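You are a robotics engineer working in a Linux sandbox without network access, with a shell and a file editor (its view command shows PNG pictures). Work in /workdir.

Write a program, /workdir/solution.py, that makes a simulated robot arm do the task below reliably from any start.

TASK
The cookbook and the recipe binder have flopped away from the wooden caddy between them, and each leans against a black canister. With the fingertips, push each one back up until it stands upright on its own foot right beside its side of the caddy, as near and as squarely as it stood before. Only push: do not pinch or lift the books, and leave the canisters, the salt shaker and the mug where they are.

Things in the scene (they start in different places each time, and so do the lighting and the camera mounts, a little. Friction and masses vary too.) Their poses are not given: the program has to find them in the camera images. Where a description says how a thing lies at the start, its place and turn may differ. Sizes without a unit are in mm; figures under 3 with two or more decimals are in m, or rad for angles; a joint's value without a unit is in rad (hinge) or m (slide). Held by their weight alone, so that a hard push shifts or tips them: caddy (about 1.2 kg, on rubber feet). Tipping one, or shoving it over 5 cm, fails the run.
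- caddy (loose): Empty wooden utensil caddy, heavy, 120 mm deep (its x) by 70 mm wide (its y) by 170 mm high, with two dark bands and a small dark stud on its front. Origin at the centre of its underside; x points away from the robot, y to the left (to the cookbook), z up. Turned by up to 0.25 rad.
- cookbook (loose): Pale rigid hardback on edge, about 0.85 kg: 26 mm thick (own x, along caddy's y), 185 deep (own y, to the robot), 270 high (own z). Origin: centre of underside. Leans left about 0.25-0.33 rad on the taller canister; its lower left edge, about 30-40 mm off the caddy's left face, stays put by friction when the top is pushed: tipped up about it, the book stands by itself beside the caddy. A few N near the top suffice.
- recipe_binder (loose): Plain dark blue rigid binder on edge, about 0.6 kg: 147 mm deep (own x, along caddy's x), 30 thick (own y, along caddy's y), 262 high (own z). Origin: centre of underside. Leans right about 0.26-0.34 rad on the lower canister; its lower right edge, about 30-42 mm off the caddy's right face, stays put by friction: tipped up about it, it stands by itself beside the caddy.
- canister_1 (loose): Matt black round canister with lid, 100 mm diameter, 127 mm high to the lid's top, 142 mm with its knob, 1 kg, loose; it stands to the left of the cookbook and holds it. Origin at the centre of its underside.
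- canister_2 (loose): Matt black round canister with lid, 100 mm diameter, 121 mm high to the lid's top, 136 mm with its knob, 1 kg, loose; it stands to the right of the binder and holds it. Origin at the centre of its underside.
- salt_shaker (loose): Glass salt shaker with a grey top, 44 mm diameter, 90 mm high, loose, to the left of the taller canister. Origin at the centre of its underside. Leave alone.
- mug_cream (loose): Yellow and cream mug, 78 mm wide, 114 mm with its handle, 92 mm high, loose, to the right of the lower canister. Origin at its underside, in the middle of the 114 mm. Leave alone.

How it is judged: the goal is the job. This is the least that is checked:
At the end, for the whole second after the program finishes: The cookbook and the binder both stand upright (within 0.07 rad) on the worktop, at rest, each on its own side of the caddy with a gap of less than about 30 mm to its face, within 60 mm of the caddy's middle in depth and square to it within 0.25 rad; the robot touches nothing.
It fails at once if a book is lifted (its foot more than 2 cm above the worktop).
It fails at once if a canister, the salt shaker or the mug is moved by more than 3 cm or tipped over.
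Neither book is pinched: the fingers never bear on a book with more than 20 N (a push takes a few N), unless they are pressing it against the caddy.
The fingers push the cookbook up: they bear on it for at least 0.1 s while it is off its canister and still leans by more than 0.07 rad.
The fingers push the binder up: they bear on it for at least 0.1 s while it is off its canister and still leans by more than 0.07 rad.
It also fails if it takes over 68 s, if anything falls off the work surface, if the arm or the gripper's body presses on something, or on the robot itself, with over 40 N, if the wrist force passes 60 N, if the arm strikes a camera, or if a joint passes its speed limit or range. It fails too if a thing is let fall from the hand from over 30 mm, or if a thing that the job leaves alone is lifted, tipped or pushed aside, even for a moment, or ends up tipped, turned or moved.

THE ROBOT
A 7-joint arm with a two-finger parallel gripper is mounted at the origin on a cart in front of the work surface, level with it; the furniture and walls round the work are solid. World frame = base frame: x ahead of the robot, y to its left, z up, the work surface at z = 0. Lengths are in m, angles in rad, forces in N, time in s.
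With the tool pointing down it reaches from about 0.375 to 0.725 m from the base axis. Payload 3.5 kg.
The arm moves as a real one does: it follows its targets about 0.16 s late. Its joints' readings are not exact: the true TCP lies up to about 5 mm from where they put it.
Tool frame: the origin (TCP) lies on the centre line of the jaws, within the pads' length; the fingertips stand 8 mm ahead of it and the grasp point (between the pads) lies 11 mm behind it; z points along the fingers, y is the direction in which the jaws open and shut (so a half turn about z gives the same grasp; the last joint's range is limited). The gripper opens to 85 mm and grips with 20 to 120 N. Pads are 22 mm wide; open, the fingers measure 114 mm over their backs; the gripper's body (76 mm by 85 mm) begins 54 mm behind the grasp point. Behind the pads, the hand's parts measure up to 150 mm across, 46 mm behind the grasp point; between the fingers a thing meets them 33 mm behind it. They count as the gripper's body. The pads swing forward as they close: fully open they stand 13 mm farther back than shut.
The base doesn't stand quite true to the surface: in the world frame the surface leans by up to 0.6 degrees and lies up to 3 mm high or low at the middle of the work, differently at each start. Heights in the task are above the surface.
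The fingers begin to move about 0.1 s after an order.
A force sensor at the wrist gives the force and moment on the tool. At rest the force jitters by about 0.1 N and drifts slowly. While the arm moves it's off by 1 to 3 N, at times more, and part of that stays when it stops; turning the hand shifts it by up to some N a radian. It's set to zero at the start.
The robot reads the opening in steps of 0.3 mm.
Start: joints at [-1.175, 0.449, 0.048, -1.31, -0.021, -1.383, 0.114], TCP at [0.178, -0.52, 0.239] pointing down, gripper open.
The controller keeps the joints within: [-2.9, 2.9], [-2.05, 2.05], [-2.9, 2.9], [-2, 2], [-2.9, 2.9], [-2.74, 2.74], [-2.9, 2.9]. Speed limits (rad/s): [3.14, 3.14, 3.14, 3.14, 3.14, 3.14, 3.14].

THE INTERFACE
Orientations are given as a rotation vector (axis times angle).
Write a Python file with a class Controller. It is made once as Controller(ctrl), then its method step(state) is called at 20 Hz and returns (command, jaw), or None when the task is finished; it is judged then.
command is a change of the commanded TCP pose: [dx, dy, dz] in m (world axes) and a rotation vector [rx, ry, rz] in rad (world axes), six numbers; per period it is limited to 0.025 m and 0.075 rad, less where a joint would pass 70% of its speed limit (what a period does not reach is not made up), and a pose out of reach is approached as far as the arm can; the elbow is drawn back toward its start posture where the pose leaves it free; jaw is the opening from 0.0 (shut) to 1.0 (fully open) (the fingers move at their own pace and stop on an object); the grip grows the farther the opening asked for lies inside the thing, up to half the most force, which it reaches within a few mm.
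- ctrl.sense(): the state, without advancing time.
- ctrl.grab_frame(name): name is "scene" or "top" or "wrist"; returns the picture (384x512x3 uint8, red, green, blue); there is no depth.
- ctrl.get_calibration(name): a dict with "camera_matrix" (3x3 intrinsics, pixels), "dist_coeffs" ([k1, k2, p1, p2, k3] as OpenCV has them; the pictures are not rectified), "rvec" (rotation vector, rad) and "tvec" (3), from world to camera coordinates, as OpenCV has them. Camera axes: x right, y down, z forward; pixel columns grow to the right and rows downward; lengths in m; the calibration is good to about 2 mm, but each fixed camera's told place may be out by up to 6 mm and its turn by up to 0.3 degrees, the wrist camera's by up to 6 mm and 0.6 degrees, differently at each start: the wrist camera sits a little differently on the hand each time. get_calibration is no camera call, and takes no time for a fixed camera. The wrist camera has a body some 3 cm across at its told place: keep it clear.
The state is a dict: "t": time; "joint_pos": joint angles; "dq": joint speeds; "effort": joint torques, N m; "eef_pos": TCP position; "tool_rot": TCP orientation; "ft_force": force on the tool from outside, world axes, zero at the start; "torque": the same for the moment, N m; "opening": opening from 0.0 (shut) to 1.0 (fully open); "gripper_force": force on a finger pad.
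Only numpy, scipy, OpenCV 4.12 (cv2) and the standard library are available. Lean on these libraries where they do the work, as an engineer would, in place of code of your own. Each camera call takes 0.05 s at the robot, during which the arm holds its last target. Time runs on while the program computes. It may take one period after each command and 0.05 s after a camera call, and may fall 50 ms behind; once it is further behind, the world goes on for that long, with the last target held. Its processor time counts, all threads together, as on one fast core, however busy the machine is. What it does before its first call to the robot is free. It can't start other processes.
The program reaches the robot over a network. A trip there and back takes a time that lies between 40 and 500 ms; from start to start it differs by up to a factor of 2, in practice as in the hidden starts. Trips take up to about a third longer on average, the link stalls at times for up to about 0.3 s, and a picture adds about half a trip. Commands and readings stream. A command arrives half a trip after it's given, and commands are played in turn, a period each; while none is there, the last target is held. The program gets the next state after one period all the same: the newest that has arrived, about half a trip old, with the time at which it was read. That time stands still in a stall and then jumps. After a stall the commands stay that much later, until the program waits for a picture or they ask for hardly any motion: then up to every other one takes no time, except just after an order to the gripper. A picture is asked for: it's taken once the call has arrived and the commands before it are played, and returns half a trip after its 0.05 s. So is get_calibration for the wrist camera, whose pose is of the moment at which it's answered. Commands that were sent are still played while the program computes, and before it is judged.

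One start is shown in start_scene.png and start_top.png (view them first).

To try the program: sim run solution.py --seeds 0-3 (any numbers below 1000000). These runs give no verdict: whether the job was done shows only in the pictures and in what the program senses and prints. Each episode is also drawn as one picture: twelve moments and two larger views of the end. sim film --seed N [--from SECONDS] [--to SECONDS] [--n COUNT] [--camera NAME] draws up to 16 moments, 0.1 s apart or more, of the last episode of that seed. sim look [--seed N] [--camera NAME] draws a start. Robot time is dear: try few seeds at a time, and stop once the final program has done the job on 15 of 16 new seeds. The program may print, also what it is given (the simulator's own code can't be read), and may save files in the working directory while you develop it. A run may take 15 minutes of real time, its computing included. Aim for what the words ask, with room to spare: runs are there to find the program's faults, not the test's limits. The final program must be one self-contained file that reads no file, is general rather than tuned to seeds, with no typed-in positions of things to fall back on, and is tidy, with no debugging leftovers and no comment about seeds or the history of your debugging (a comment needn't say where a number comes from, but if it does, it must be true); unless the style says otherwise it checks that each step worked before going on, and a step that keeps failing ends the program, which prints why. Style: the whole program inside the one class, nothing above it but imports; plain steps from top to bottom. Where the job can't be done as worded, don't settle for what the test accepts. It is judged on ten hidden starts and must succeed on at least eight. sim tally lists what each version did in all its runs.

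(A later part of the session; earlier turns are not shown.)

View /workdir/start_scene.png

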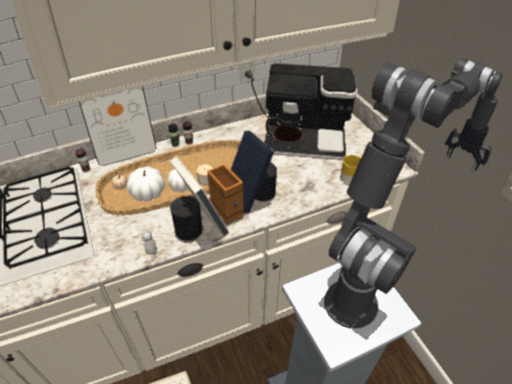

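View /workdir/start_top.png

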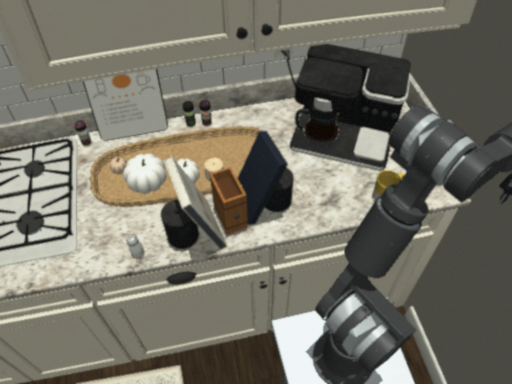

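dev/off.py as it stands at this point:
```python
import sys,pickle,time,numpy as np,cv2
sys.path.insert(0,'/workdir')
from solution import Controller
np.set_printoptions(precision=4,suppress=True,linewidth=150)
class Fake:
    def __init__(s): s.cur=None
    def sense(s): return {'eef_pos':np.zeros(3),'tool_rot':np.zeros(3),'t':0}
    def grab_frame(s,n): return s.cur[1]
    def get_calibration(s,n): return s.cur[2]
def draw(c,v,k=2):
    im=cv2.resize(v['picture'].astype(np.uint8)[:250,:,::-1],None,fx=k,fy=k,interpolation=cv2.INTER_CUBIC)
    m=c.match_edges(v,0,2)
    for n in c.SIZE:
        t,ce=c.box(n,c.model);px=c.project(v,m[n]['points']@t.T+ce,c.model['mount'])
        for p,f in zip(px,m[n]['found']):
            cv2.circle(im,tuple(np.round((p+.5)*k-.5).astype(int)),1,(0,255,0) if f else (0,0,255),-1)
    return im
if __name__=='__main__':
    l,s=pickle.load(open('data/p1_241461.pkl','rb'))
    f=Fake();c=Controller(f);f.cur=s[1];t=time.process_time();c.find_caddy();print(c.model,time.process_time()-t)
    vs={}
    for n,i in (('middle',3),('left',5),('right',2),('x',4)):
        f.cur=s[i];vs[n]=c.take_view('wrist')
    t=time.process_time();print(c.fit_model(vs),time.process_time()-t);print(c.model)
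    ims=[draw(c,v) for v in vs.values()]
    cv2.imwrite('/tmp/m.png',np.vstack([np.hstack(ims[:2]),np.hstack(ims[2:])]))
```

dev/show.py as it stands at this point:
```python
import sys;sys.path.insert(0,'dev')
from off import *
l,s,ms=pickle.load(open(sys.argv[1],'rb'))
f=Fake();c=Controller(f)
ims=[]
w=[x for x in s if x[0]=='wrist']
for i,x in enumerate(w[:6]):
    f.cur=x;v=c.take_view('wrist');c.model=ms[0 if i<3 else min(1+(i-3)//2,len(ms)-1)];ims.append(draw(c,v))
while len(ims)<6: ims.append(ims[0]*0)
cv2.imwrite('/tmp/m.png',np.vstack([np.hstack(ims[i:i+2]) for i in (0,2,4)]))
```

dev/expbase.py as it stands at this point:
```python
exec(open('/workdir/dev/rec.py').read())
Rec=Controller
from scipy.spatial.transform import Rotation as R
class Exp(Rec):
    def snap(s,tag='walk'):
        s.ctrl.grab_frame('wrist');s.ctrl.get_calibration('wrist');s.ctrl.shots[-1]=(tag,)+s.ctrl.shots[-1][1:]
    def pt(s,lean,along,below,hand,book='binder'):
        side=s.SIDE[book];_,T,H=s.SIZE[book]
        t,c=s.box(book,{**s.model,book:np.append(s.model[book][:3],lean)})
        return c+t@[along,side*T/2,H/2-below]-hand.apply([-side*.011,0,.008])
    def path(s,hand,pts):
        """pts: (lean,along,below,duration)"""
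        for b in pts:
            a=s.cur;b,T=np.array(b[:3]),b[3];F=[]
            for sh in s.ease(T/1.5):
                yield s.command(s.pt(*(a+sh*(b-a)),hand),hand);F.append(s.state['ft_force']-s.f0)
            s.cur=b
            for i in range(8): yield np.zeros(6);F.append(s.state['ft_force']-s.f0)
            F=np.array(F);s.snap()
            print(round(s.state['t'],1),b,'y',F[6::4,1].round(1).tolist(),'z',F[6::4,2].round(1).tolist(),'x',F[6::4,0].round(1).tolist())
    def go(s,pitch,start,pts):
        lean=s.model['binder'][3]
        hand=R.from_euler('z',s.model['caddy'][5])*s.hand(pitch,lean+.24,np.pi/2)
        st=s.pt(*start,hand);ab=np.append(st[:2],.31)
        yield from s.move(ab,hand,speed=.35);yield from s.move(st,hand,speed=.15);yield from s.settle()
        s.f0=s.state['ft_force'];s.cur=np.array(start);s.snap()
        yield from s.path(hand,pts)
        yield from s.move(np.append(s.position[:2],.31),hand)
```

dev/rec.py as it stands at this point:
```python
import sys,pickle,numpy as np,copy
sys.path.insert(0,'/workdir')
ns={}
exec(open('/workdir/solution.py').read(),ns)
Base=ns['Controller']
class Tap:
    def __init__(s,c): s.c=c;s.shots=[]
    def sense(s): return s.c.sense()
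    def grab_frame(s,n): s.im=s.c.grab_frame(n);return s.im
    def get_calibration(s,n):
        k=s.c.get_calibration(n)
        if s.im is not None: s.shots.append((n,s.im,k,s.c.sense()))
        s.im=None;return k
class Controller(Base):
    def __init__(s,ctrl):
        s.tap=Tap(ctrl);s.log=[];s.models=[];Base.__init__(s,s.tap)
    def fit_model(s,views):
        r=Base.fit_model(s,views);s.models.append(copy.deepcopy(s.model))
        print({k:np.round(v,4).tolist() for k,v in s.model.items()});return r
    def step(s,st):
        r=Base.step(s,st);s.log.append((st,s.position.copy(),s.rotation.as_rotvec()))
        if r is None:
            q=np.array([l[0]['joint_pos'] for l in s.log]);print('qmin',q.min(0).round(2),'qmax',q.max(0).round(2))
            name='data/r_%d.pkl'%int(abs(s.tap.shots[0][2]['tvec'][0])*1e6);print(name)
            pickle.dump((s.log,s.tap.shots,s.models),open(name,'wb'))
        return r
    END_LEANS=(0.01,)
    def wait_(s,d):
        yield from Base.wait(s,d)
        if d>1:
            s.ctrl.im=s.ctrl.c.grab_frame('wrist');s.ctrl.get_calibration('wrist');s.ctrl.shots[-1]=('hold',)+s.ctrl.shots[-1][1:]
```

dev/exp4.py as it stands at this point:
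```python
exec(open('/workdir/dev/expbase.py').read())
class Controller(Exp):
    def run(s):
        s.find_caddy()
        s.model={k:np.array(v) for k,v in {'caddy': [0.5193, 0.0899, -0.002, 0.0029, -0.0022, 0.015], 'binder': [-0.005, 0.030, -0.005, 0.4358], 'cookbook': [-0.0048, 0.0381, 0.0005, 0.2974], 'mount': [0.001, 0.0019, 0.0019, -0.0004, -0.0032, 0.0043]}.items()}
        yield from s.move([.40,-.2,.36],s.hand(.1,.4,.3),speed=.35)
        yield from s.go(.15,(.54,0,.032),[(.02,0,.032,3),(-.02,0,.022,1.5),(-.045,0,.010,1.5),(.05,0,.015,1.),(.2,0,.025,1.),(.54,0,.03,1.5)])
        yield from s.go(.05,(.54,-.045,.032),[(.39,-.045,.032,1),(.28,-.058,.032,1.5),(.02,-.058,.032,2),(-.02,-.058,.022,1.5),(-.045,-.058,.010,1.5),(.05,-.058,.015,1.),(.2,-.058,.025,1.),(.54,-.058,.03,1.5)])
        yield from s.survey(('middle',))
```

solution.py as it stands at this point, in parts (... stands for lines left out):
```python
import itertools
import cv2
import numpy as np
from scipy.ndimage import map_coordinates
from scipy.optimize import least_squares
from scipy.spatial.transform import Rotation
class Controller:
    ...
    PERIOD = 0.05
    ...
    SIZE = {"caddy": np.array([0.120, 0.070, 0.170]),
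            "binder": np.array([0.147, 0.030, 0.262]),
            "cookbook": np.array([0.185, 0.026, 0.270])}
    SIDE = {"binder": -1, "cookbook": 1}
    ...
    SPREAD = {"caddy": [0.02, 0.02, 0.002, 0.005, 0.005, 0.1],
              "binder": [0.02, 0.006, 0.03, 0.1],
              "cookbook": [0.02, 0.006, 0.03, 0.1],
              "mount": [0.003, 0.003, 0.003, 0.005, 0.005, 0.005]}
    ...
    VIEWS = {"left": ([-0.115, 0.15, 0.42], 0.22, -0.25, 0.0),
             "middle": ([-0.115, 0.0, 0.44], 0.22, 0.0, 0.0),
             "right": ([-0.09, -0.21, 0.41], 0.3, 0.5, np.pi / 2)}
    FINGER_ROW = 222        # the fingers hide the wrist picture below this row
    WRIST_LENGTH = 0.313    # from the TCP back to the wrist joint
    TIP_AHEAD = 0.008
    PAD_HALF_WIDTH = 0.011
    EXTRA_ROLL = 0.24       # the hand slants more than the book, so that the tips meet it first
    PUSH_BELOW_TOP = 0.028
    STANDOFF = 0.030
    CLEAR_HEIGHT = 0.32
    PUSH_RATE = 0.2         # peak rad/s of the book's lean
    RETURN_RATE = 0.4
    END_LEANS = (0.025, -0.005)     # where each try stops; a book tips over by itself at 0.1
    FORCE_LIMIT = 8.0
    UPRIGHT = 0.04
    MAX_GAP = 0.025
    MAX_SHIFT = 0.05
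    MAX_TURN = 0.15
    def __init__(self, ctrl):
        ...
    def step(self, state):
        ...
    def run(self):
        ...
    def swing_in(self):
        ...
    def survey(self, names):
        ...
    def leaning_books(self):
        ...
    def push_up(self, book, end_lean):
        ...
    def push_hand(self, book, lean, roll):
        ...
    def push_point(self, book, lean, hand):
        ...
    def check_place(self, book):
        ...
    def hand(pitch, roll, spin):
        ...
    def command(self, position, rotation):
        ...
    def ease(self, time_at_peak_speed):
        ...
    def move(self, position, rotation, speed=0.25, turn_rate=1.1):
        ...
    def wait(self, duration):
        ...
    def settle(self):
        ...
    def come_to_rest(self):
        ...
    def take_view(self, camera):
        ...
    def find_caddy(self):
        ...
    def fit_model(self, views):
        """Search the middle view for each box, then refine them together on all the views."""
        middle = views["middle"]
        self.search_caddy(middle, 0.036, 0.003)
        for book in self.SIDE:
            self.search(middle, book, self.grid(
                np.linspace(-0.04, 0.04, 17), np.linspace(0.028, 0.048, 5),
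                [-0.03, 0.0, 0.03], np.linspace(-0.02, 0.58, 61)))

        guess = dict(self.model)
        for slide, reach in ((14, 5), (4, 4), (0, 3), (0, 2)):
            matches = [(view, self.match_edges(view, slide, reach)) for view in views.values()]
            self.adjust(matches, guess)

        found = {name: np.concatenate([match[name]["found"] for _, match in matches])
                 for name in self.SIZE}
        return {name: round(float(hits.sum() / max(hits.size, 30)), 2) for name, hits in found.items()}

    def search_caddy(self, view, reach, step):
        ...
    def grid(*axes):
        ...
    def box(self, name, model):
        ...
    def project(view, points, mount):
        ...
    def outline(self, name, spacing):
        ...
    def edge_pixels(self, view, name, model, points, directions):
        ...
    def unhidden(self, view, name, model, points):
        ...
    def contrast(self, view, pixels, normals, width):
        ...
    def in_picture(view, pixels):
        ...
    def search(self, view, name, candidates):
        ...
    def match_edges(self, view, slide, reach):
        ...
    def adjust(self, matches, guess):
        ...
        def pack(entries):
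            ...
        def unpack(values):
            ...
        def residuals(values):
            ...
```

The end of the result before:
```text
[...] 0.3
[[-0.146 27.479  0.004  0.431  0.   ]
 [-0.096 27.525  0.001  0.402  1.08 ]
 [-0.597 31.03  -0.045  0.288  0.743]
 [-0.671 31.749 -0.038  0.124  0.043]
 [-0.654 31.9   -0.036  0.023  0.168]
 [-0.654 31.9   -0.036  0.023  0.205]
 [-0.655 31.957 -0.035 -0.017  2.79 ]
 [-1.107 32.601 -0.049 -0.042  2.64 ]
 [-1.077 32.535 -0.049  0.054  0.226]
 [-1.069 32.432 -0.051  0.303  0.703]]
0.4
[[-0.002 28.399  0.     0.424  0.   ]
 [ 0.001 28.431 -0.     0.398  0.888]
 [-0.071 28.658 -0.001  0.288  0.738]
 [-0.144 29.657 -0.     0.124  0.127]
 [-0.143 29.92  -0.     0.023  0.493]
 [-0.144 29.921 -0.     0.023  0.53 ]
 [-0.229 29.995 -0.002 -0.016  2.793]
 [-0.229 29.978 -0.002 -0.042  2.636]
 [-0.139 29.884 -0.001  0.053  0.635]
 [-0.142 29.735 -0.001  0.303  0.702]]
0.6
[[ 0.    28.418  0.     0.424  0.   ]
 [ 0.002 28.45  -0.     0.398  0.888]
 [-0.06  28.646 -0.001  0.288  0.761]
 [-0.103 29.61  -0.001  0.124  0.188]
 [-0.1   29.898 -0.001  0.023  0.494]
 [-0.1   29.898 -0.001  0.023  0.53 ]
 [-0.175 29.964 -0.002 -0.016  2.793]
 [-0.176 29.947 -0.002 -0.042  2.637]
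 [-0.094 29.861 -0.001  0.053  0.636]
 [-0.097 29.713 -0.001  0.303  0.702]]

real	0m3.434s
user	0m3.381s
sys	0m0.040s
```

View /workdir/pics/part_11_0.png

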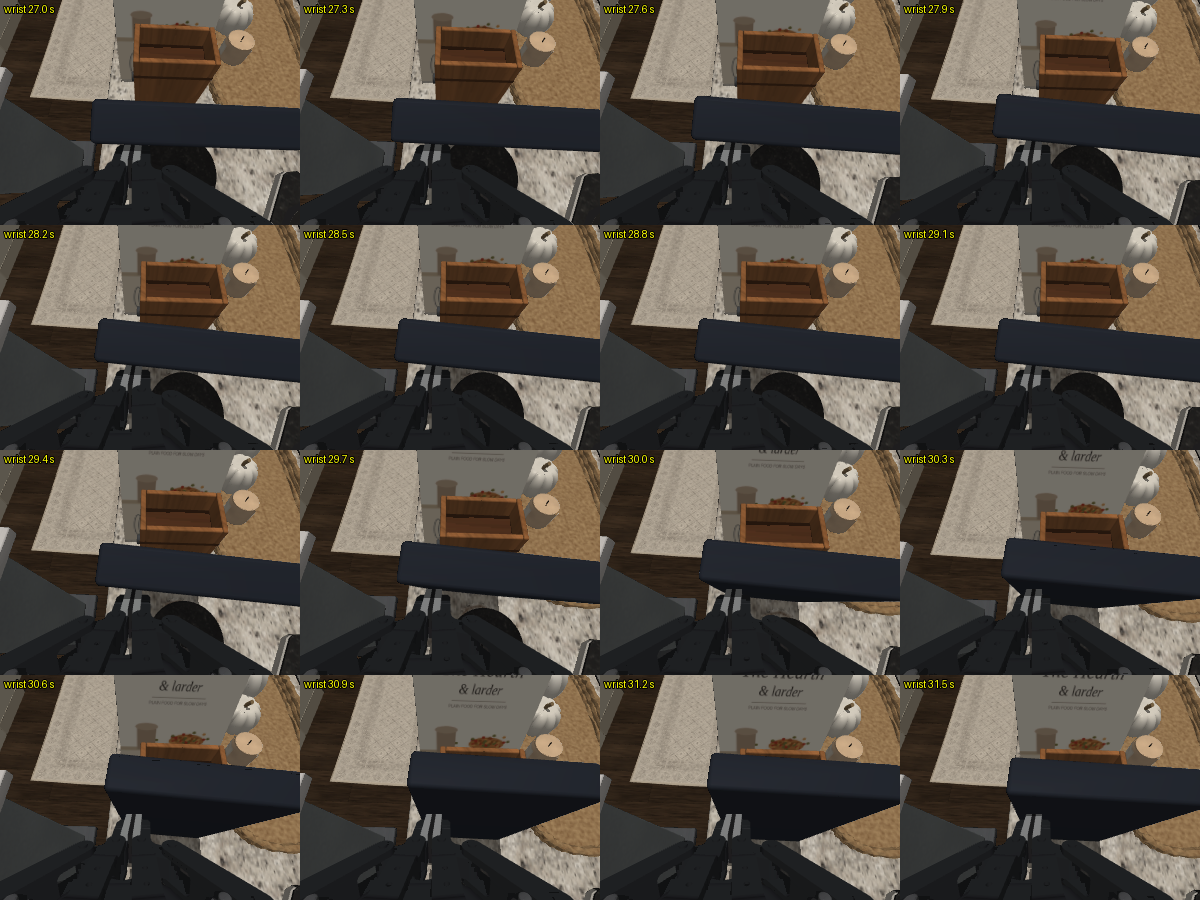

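```bash
cd /workdir; python3 - <<'E'
s=open('dev/rec.py').read()
s=s.replace("name='data/r_%d.pkl'%int(abs(s.tap.shots[0][2]['tvec'][0])*1e6)","import glob;name='data/n%02d_%d.pkl'%(len(glob.glob('data/n*')),int(abs(s.tap.shots[0][2]['tvec'][0])*1e6))")
open('dev/rec.py','w').write(s)
s=open('solution.py').read()
s=s.replace("np.linspace(-0.02, 0.58, 61)","np.linspace(0.2, 0.58, 39)")
open('solution.py','w').write(s)
E
cat > dev/exp5.py <<'E'
exec(open('/workdir/dev/expbase.py').read())
class Controller(Exp):
    def run(s):
        s.find_caddy()
        yield from s.swing_in()
        yield from s.survey(("middle","left","right"))
        a=s.model['binder'][3];s.model['binder'][2]=0
        hand=R.from_euler('z',s.model['caddy'][5])*s.hand(.1,a+.24,np.pi/2)
        start=(a+.11,-.047,.032)
        st=s.pt(*start,hand);ab=np.append(st[:2],.31)
        yield from s.move(ab,hand,speed=.35);yield from s.move(st,hand,speed=.15);yield from s.settle()
        s.f0=s.state['ft_force'];s.cur=np.array(start);s.snap()
        for D in (.007,.016):
            e=-.047-D
            yield from s.path(hand,[(a-.04,-.047,.032,1),(a-.10,e,.032,1.3),(.02,e,.032,2)])
            if abs(s.state['ft_force']-s.f0)[1]>-1:
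                yield from s.path(hand,[(-.045,e,.012,2.5),(.1,e,.02,1),(a+.11,-.047,.032,2)])
        yield from s.move(ab,hand)
E
sim run dev/exp5.py --seeds 11-12
```

```text
seed 11: ran (47.1 s, 0.75 s of it while the program computed)
  peaks (forces smoothed over 0.04 s; joint_speed as a share of its limit): {'wrist_N': 2.08, 'joint_speed': 0.74}
  printed:
    {'caddy': [0.5155, -0.0017, -0.0031, 0.0003, -0.0041, -0.0411], 'binder': [-0.0073, 0.0339, -0.0528, 0.399], 'cookbook': [-0.0093, 0.0366, 0.0133, 0.3393], 'mount': [0.003, 0.0028, 0.0056, 0.0001, 0.0042, 0.0052]}
    11.2 s: edges found {'caddy': 0.85, 'binder': 0.96, 'cookbook': 0.94} ; leans {'binder': 0.399, 'cookbook': 0.339}
    16.6 [ 0.35896544 -0.047       0.032     ] y [-0.3, -0.1, -0.5, 0.4, -1.4, -1.4] z [-0.2, -0.1, -0.3, -0.5, 0.1, 0.3] x [0.1, 0.3, -0.2, 0.3, 0.3, 0.1]
    18.7 [ 0.29896544 -0.054       0.032     ] y [-1.0, -1.1, -1.3, -1.1, -1.4, -1.2, -1.1] z [-0.7, -0.6, 0.2, 0.2, -0.1, -0.1, -0.1] x [0.6, 0.9, 1.0, 0.5, 0.4, 0.8, 0.6]
    21.6 [ 0.02  -0.054  0.032] y [-0.9, -1.1, -1.5, -1.1, -0.8, -0.2, -0.2, -1.1, -0.4, -0.4, -0.5] z [-0.2, -0.4, -0.2, -0.5, 0.2, -0.2, -0.5, -0.2, -0.3, -0.0, -0.1] x [0.6, 0.7, 0.5, 0.3, 0.3, 0.2, 0.0, 0.0, 0.3, 0.7, 0.5]
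    24.9 [-0.045 -0.054  0.012] y [-0.4, -0.4, -0.5, -0.2, -0.3, -0.0, -0.0, 0.0, -0.4, -1.4, -1.6, -1.4, -1.7] z [-0.2, -0.4, -0.7, -0.1, -0.3, -0.3, -0.6, -0.4, -0.7, -1.7, -1.7, -1.5, -1.6] x [0.3, 0.5, -0.0, 0.4, 0.2, 0.2, 0.2, 0.3, 0.1, 0.3, 0.4, 0.3, 0.2]
    26.8 [ 0.1   -0.054  0.02 ] y [-0.5, -0.0, 0.4, -0.7, -0.1, -0.3] z [-1.0, -0.1, -0.4, -0.2, 0.0, -0.3] x [-0.1, -0.1, 0.0, -0.2, 0.4, 0.0]
    29.6 [ 0.50896544 -0.047       0.032     ] y [-0.0, -0.0, 0.2, 0.2, 0.0, 0.4, -0.2, -0.3, 0.0, -0.0, -0.2] z [-0.5, -0.1, -0.5, -0.2, -0.4, -0.4, -0.4, -0.5, -0.3, -0.4, 0.0] x [-0.1, -0.3, -0.1, -0.5, 0.1, -0.4, 0.2, 0.9, 0.0, 0.1, 0.1]
    31.4 [ 0.35896544 -0.047       0.032     ] y [-0.2, -0.0, -0.4, -0.5, -0.1, -0.3] z [-0.5, -0.5, -0.8, -0.1, -0.3, -0.3] x [0.2, 0.1, -0.4, 0.3, -0.1, -0.0]
    33.6 [ 0.29896544 -0.063       0.032     ] y [-0.4, -0.4, -0.4, -0.2, -0.3, -0.3, -0.1] z [-0.3, -0.4, -0.3, -0.5, -0.2, -0.2, -0.4] x [0.2, -0.0, 0.2, 0.2, -0.1, 0.1, 0.0]
    36.5 [ 0.02  -0.063  0.032] y [-0.2, -0.4, -0.1, -0.2, 0.2, -0.4, 0.2, -0.3, -0.3, -0.2, -0.2] z [-0.2, -0.2, -0.4, -0.4, -0.6, -0.9, -0.6, 0.2, -0.3, -0.3, -0.4] x [0.1, -0.4, 0.4, 0.5, -0.3, -0.4, 0.1, -0.2, 0.1, -0.1, 0.1]
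    39.8 [-0.045 -0.063  0.012] y [-0.2, -0.2, -0.1, -0.1, -0.3, -0.4, -0.5, -0.5, -0.7, -0.8, -0.3, -0.2, -0.9] z [-0.4, -0.2, -0.2, -0.3, -0.4, -0.6, -0.7, -0.6, -0.3, -0.4, -0.1, -0.3, -0.7] x [0.0, 0.1, 0.1, -0.0, -0.1, -0.4, -0.1, 0.2, 0.1, 0.2, 0.2, 0.2, 0.0]
    41.6 [ 0.1   -0.063  0.02 ] y [-0.3, 0.6, 0.2, -0.1, -0.4, -0.2] z [-0.6, -0.3, 0.4, 0.1, -0.4, -0.2] x [-0.0, -0.0, -0.2, 0.1, 0.0, 0.1]
    44.5 [ 0.50896544 -0.047       0.032     ] y [0.1, -0.4, 0.2, 0.3, -0.4, -0.2, -0.8, -0.3, -0.3, -0.4, -0.3] z [-0.2, -0.4, -0.2, 0.2, 0.1, -0.8, -0.2, -0.3, -0.2, -0.1, -0.2] x [0.0, -0.1, -0.4, -0.8, 0.3, -0.4, -0.1, -0.5, -0.4, -0.1, -0.2]
    qmin [-1.18 -0.22 -0.68 -1.66 -0.33 -1.86 -2.31] qmax [ 0.41  0.56  0.54 -1.1   0.71 -1.31  0.76]
    data/n01_226423.pkl
seed 12: ran (46.91 s, 0.72 s of it while the program computed)
  peaks (forces smoothed over 0.04 s; joint_speed as a share of its limit): {'wrist_N': 2.53, 'joint_speed': 0.72}
  printed:
    {'caddy': [0.5023, 0.15, 0.0001, 0.0024, -0.0034, -0.0397], 'binder': [0.0003, 0.0321, -0.024, 0.4487], 'cookbook': [-0.0083, 0.0282, -0.0161, 0.2908], 'mount': [-0.0006, -0.0012, 0.0024, 0.0016, -0.0011, 0.0031]}
    11.7 s: edges found {'caddy': 0.85, 'binder': 0.97, 'cookbook': 0.6} ; leans {'binder': 0.449, 'cookbook': 0.291}
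    16.8 [ 0.40869136 -0.047       0.032     ] y [0.0, -0.1, -0.1, 0.2, -1.5, -2.0] z [-0.3, 0.3, 0.0, 0.1, 1.0, 0.9] x [-0.1, -0.1, 0.1, 0.3, -0.0, -0.1]
    18.9 [ 0.34869136 -0.054       0.032     ] y [-1.6, -1.8, -1.9, -1.8, -1.4, -1.6, -1.5] z [-0.1, -0.1, 0.7, 0.3, 0.3, 0.6, 0.6] x [0.3, 0.4, 0.9, 1.1, 0.9, 0.7, 0.9]
    21.7 [ 0.02  -0.054  0.032] y [-1.7, -1.4, -1.4, -1.0, -0.8, -0.7, 0.1, -0.4, -0.6, -0.0, -0.5] z [0.5, -0.4, 0.3, 0.6, 0.4, 0.3, -0.3, 0.8, 0.3, 0.1, 0.3] x [1.1, 1.0, 0.4, 0.6, 1.0, 0.1, -0.0, 0.6, 0.1, 0.5, 0.0]
    25.0 [-0.045 -0.054  0.012] y [-0.3, -0.0, -0.2, -0.2, -0.2, -0.3, -0.3, -1.0, -2.1, -2.0, -1.8, -1.8, -1.6] z [0.1, -0.3, -0.2, 0.2, 0.1, -0.2, -0.1, -1.0, -2.0, -1.6, -1.6, -1.3, -1.4] x [0.2, 0.1, 0.2, -0.3, 0.2, -0.1, 0.1, 0.2, -0.1, 0.1, 0.3, 0.2, -0.0]
    26.9 [ 0.1   -0.054  0.02 ] y [-1.3, -0.6, 0.3, 0.2, -0.0, 0.2] z [-1.3, 0.8, 0.1, -0.5, 0.5, 0.1] x [-0.1, -0.1, 0.3, -0.5, 0.1, 0.1]
    29.7 [ 0.55869136 -0.047       0.032     ] y [0.4, 0.4, 0.3, 0.1, 0.2, 0.1, 0.1, -0.1, -0.1, 0.2, 0.1] z [-0.1, 0.1, -0.0, -0.0, 1.0, 0.0, 0.3, 0.4, 0.1, 0.2, 0.1] x [0.2, -0.4, -0.1, 0.2, 0.3, 0.1, -0.1, 0.1, -0.4, -0.1, 0.0]
    31.5 [ 0.40869136 -0.047       0.032     ] y [-0.2, -0.3, 1.0, -0.4, 0.4, -0.1] z [-0.1, -0.1, -0.3, 0.5, 0.3, 0.1] x [-0.1, -0.2, 0.5, 0.1, 0.4, -0.0]
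    33.6 [ 0.34869136 -0.063       0.032     ] y [0.1, -0.1, 0.3, 0.2, -0.2, 0.0, 0.1] z [0.3, 0.0, 0.2, 0.0, 0.2, 0.2, 0.1] x [0.2, 0.2, -0.1, 0.1, -0.2, -0.2, -0.1]
    36.4 [ 0.02  -0.063  0.032] y [0.1, 0.0, -0.3, -0.1, 0.3, -0.4, 0.9, -0.5, 0.3, 0.5, 0.3] z [0.0, 0.0, 0.2, 0.4, -0.1, 0.0, 0.3, -0.1, -0.5, -0.0, 0.1] x [-0.0, 0.1, 0.5, -0.0, 0.0, -0.4, 0.2, -0.3, 0.2, 0.2, 0.0]
    39.7 [-0.045 -0.063  0.012] y [0.1, -0.1, 0.1, 0.1, 0.1, -0.2, 0.2, -0.4, -0.9, -1.6, -1.8, -1.9, -1.7] z [0.0, 0.1, -0.0, 0.4, 0.0, -0.4, -0.3, 0.0, -0.8, -1.1, -1.4, -1.5, -1.5] x [0.3, 0.2, -0.0, -0.2, -0.3, 0.0, -0.1, -0.3, -0.0, -0.2, 0.1, -0.1, -0.1]
    41.5 [ 0.1   -0.063  0.02 ] y [-1.6, 0.2, 0.3, 0.5, -0.1, -0.1] z [-1.2, 0.1, -0.1, -0.1, 0.3, 0.3] x [-0.1, 0.1, 0.1, 0.1, 0.1, 0.1]
    44.3 [ 0.55869136 -0.047       0.032     ] y [0.3, 0.1, -0.4, -0.6, -0.3, -0.6, -0.2, 0.4, 0.1, 0.2, 0.1] z [0.2, 0.2, 0.1, 0.0, 0.3, 1.0, -0.6, 0.3, -0.1, -0.3, 0.1] x [-0.2, -0.2, 0.2, 0.4, -0.5, -0.2, -0.4, 0.1, 0.3, -0.3, -0.0]
    qmin [-1.17 -0.2  -0.79 -1.76 -0.43 -1.83 -2.29] qmax [ 0.77  0.45  0.46 -1.17  0.77 -1.25  1.03]
    data/n00_211778.pkl
seed 11 drawn, picture: /workdir/pics/film_14_11.png
seed 12 drawn, picture: /workdir/pics/film_14_12.png
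2 run
```

```bash
cd /workdir; cat > dev/track.py <<'E'
import sys;sys.path.insert(0,'dev')
from off import *
o=[]
for fn in sys.argv[1:]:
  l,s,ms=pickle.load(open(fn,'rb'))
  f=Fake();c=Controller(f);base=ms[0];a0=base['binder'][3]
  c.in_picture=lambda v,p:(p[...,0]>8)&(p[...,0]<504)&(p[...,1]>8)&(p[...,1]<np.minimum(228+1.0*np.maximum(abs(p[...,0]-225)-25,0),270+.2*abs(p[...,0]-225)))
  leans=[a0,a0-.04,a0-.1,.01,-.03,0]
  c.SPREAD=dict(caddy=[.0003]*3+[.001,.001,.02],binder=[.02,.01,.1,.1],cookbook=[.001]*4,mount=[.001]*3+[.003]*3)
  for x,a in zip([x for x in s if x[0]=='walk'],leans):
    f.cur=x;v=c.take_view('wrist');c.model=dict(base)
    c.search(v,'binder',c.grid(base['binder'][0]+np.linspace(-.012,0.008,7),np.linspace(.028,.044,5),np.linspace(-.14,.02,9),a+np.linspace(-.04,.04,9)))
    g=dict(c.model)
    for sl,r in ((0,6),(0,4),(0,3),(0,2)): c.adjust([(v,c.match_edges(v,sl,r))],g)
    b=c.model['binder'];print(b,c.model['caddy'][5].round(3),'abs turn',(b[2]+c.model['caddy'][5]).round(3))
    im=((v['picture'][:320,:,::-1]/255)**.6*255).astype(np.uint8)
    for n in ('binder','caddy'):
      t,ce=c.box(n,c.model)
      for p in c.project(v,c.outline(n,.008)[0]@t.T+ce,c.model['mount']): cv2.circle(im,tuple(np.round(p).astype(int)),0,(0,255,0),-1)
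    o.append(im)
cv2.imwrite('/tmp/m.png',np.vstack([np.hstack(o[i:i+3]) for i in range(0,len(o),3)]))
E
python3 dev/track.py data/n01* data/n00*
```

View /tmp/m.png

```text
[-0.0081  0.0331 -0.0248  0.4008] -0.044 abs turn -0.069
[-0.0084  0.0354 -0.0262  0.3663] -0.043 abs turn -0.069
[-0.0072  0.0307 -0.0809  0.3359] -0.048 abs turn -0.129
[-0.0068  0.0337 -0.0792  0.0445] -0.043 abs turn -0.122
[-0.0076  0.0389 -0.0003 -0.057 ] -0.046 abs turn -0.046
[-0.0069  0.0389  0.0075 -0.0133] -0.042 abs turn -0.035
[-0.0014  0.0287 -0.0086  0.4514] -0.038 abs turn -0.047
[ 0.0034  0.0306 -0.002   0.4237] -0.046 abs turn -0.048
[ 0.0004  0.0369 -0.0452  0.3495] -0.049 abs turn -0.095
[-0.0005  0.0327 -0.0622  0.0306] -0.04 abs turn -0.102
[ 0.006   0.0339 -0.0032 -0.0468] -0.041 abs turn -0.044
[-0.0003  0.0351 -0.0143 -0.0131] -0.037 abs turn -0.051
```

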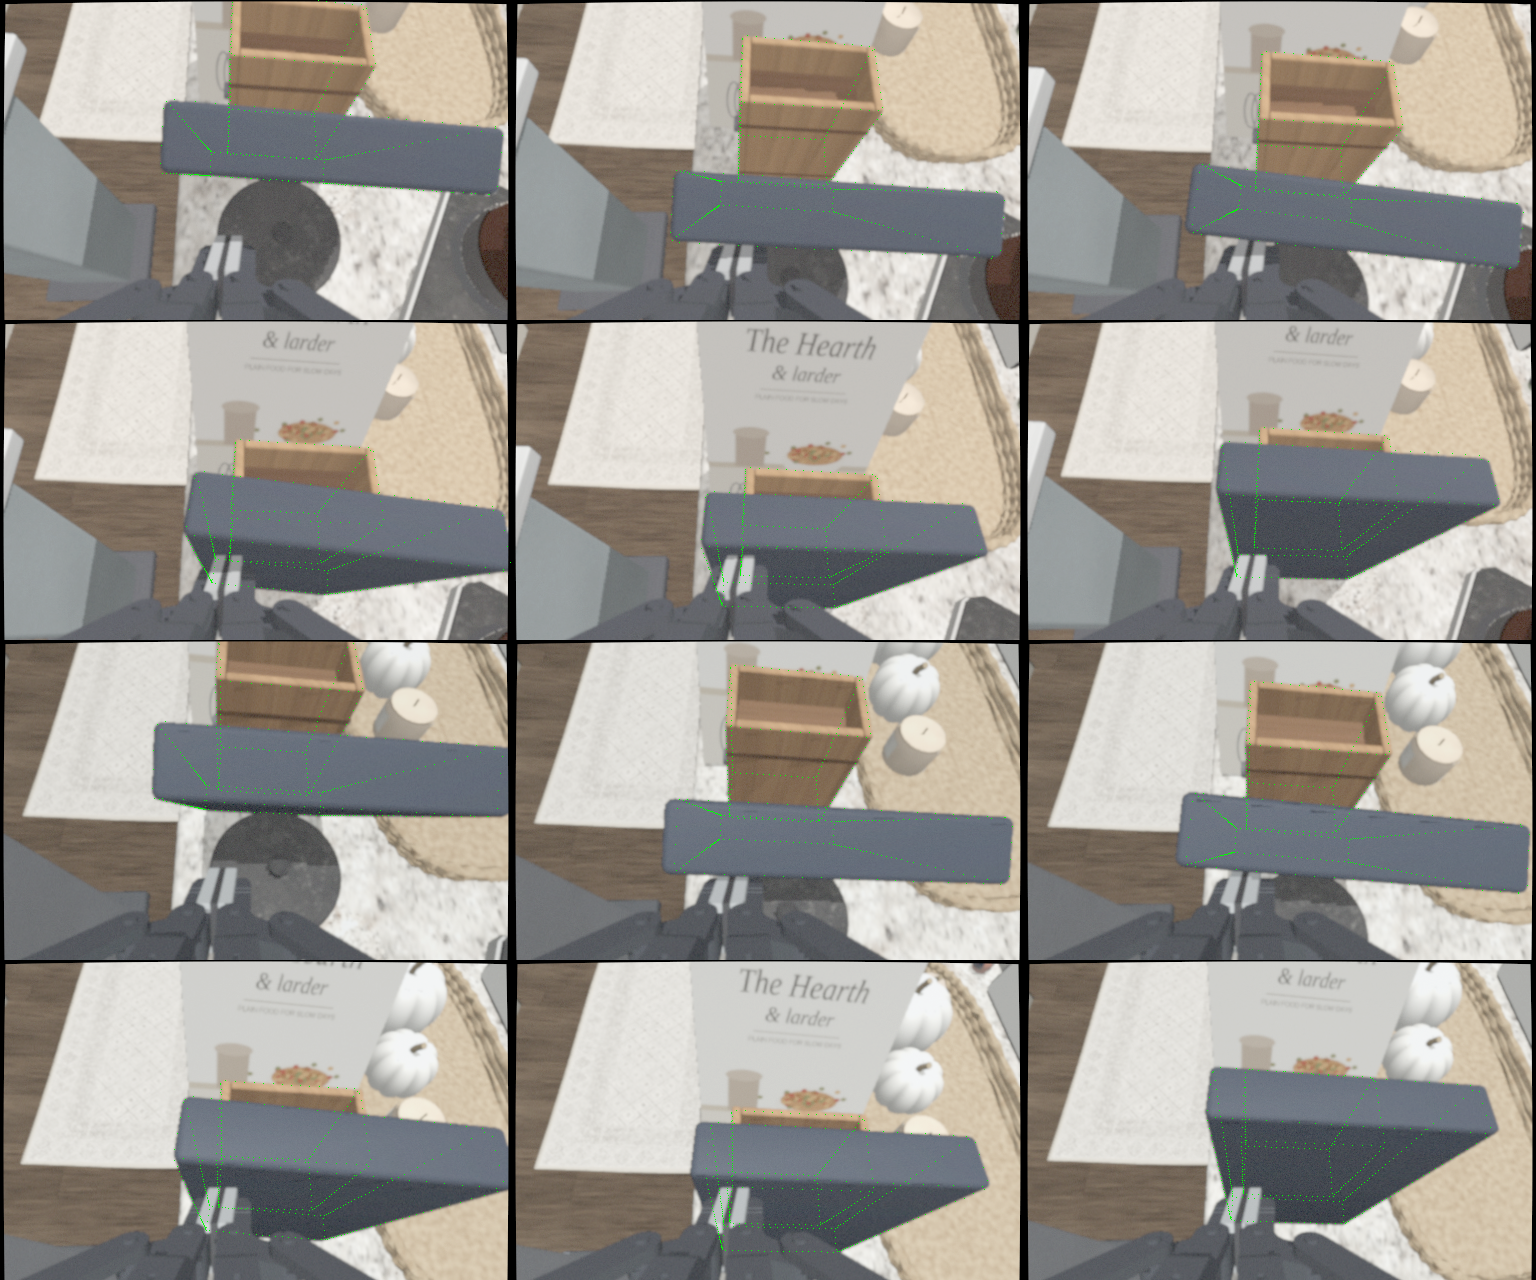

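```bash
cd /workdir; cat > dev/show.py <<'E'
import sys;sys.path.insert(0,'dev')
from off import *
ims=[]
for fn in sys.argv[1:]:
  l,s,ms=pickle.load(open(fn,'rb'))
  f=Fake();c=Controller(f);f.cur=s[0];c.find_caddy()
  vs={}
  for n,x in zip(('middle','left','right'),[x for x in s if x[0]=='wrist']):
    f.cur=x;vs[n]=c.take_view('wrist')
  print(c.fit_model(vs),c.model)
  ims.append(np.vstack([draw(c,v,3)[60:700,200:1250] for v in vs.values()]))
cv2.imwrite('/tmp/m.png',np.hstack(ims))
E
python3 dev/show.py data/n00* data/n01*
```

View /tmp/m.png

```text
{'caddy': 0.85, 'binder': 0.97, 'cookbook': 0.6} {'caddy': array([ 0.5023,  0.15  ,  0.0001,  0.0024, -0.0034, -0.0397]), 'binder': array([ 0.0003,  0.0321, -0.024 ,  0.4487]), 'cookbook': array([-0.0083,  0.0282, -0.0161,  0.2908]), 'mount': array([-0.0006, -0.0012,  0.0024,  0.0016, -0.0011,  0.0031])}
{'caddy': 0.85, 'binder': 0.96, 'cookbook': 0.94} {'caddy': array([ 0.5155, -0.0017, -0.0031,  0.0003, -0.0041, -0.0411]), 'binder': array([-0.0073,  0.0339, -0.0528,  0.399 ]), 'cookbook': array([-0.0093,  0.0366,  0.0133,  0.3393]), 'mount': array([0.003 , 0.0028, 0.0056, 0.0001, 0.0042, 0.0052])}
```

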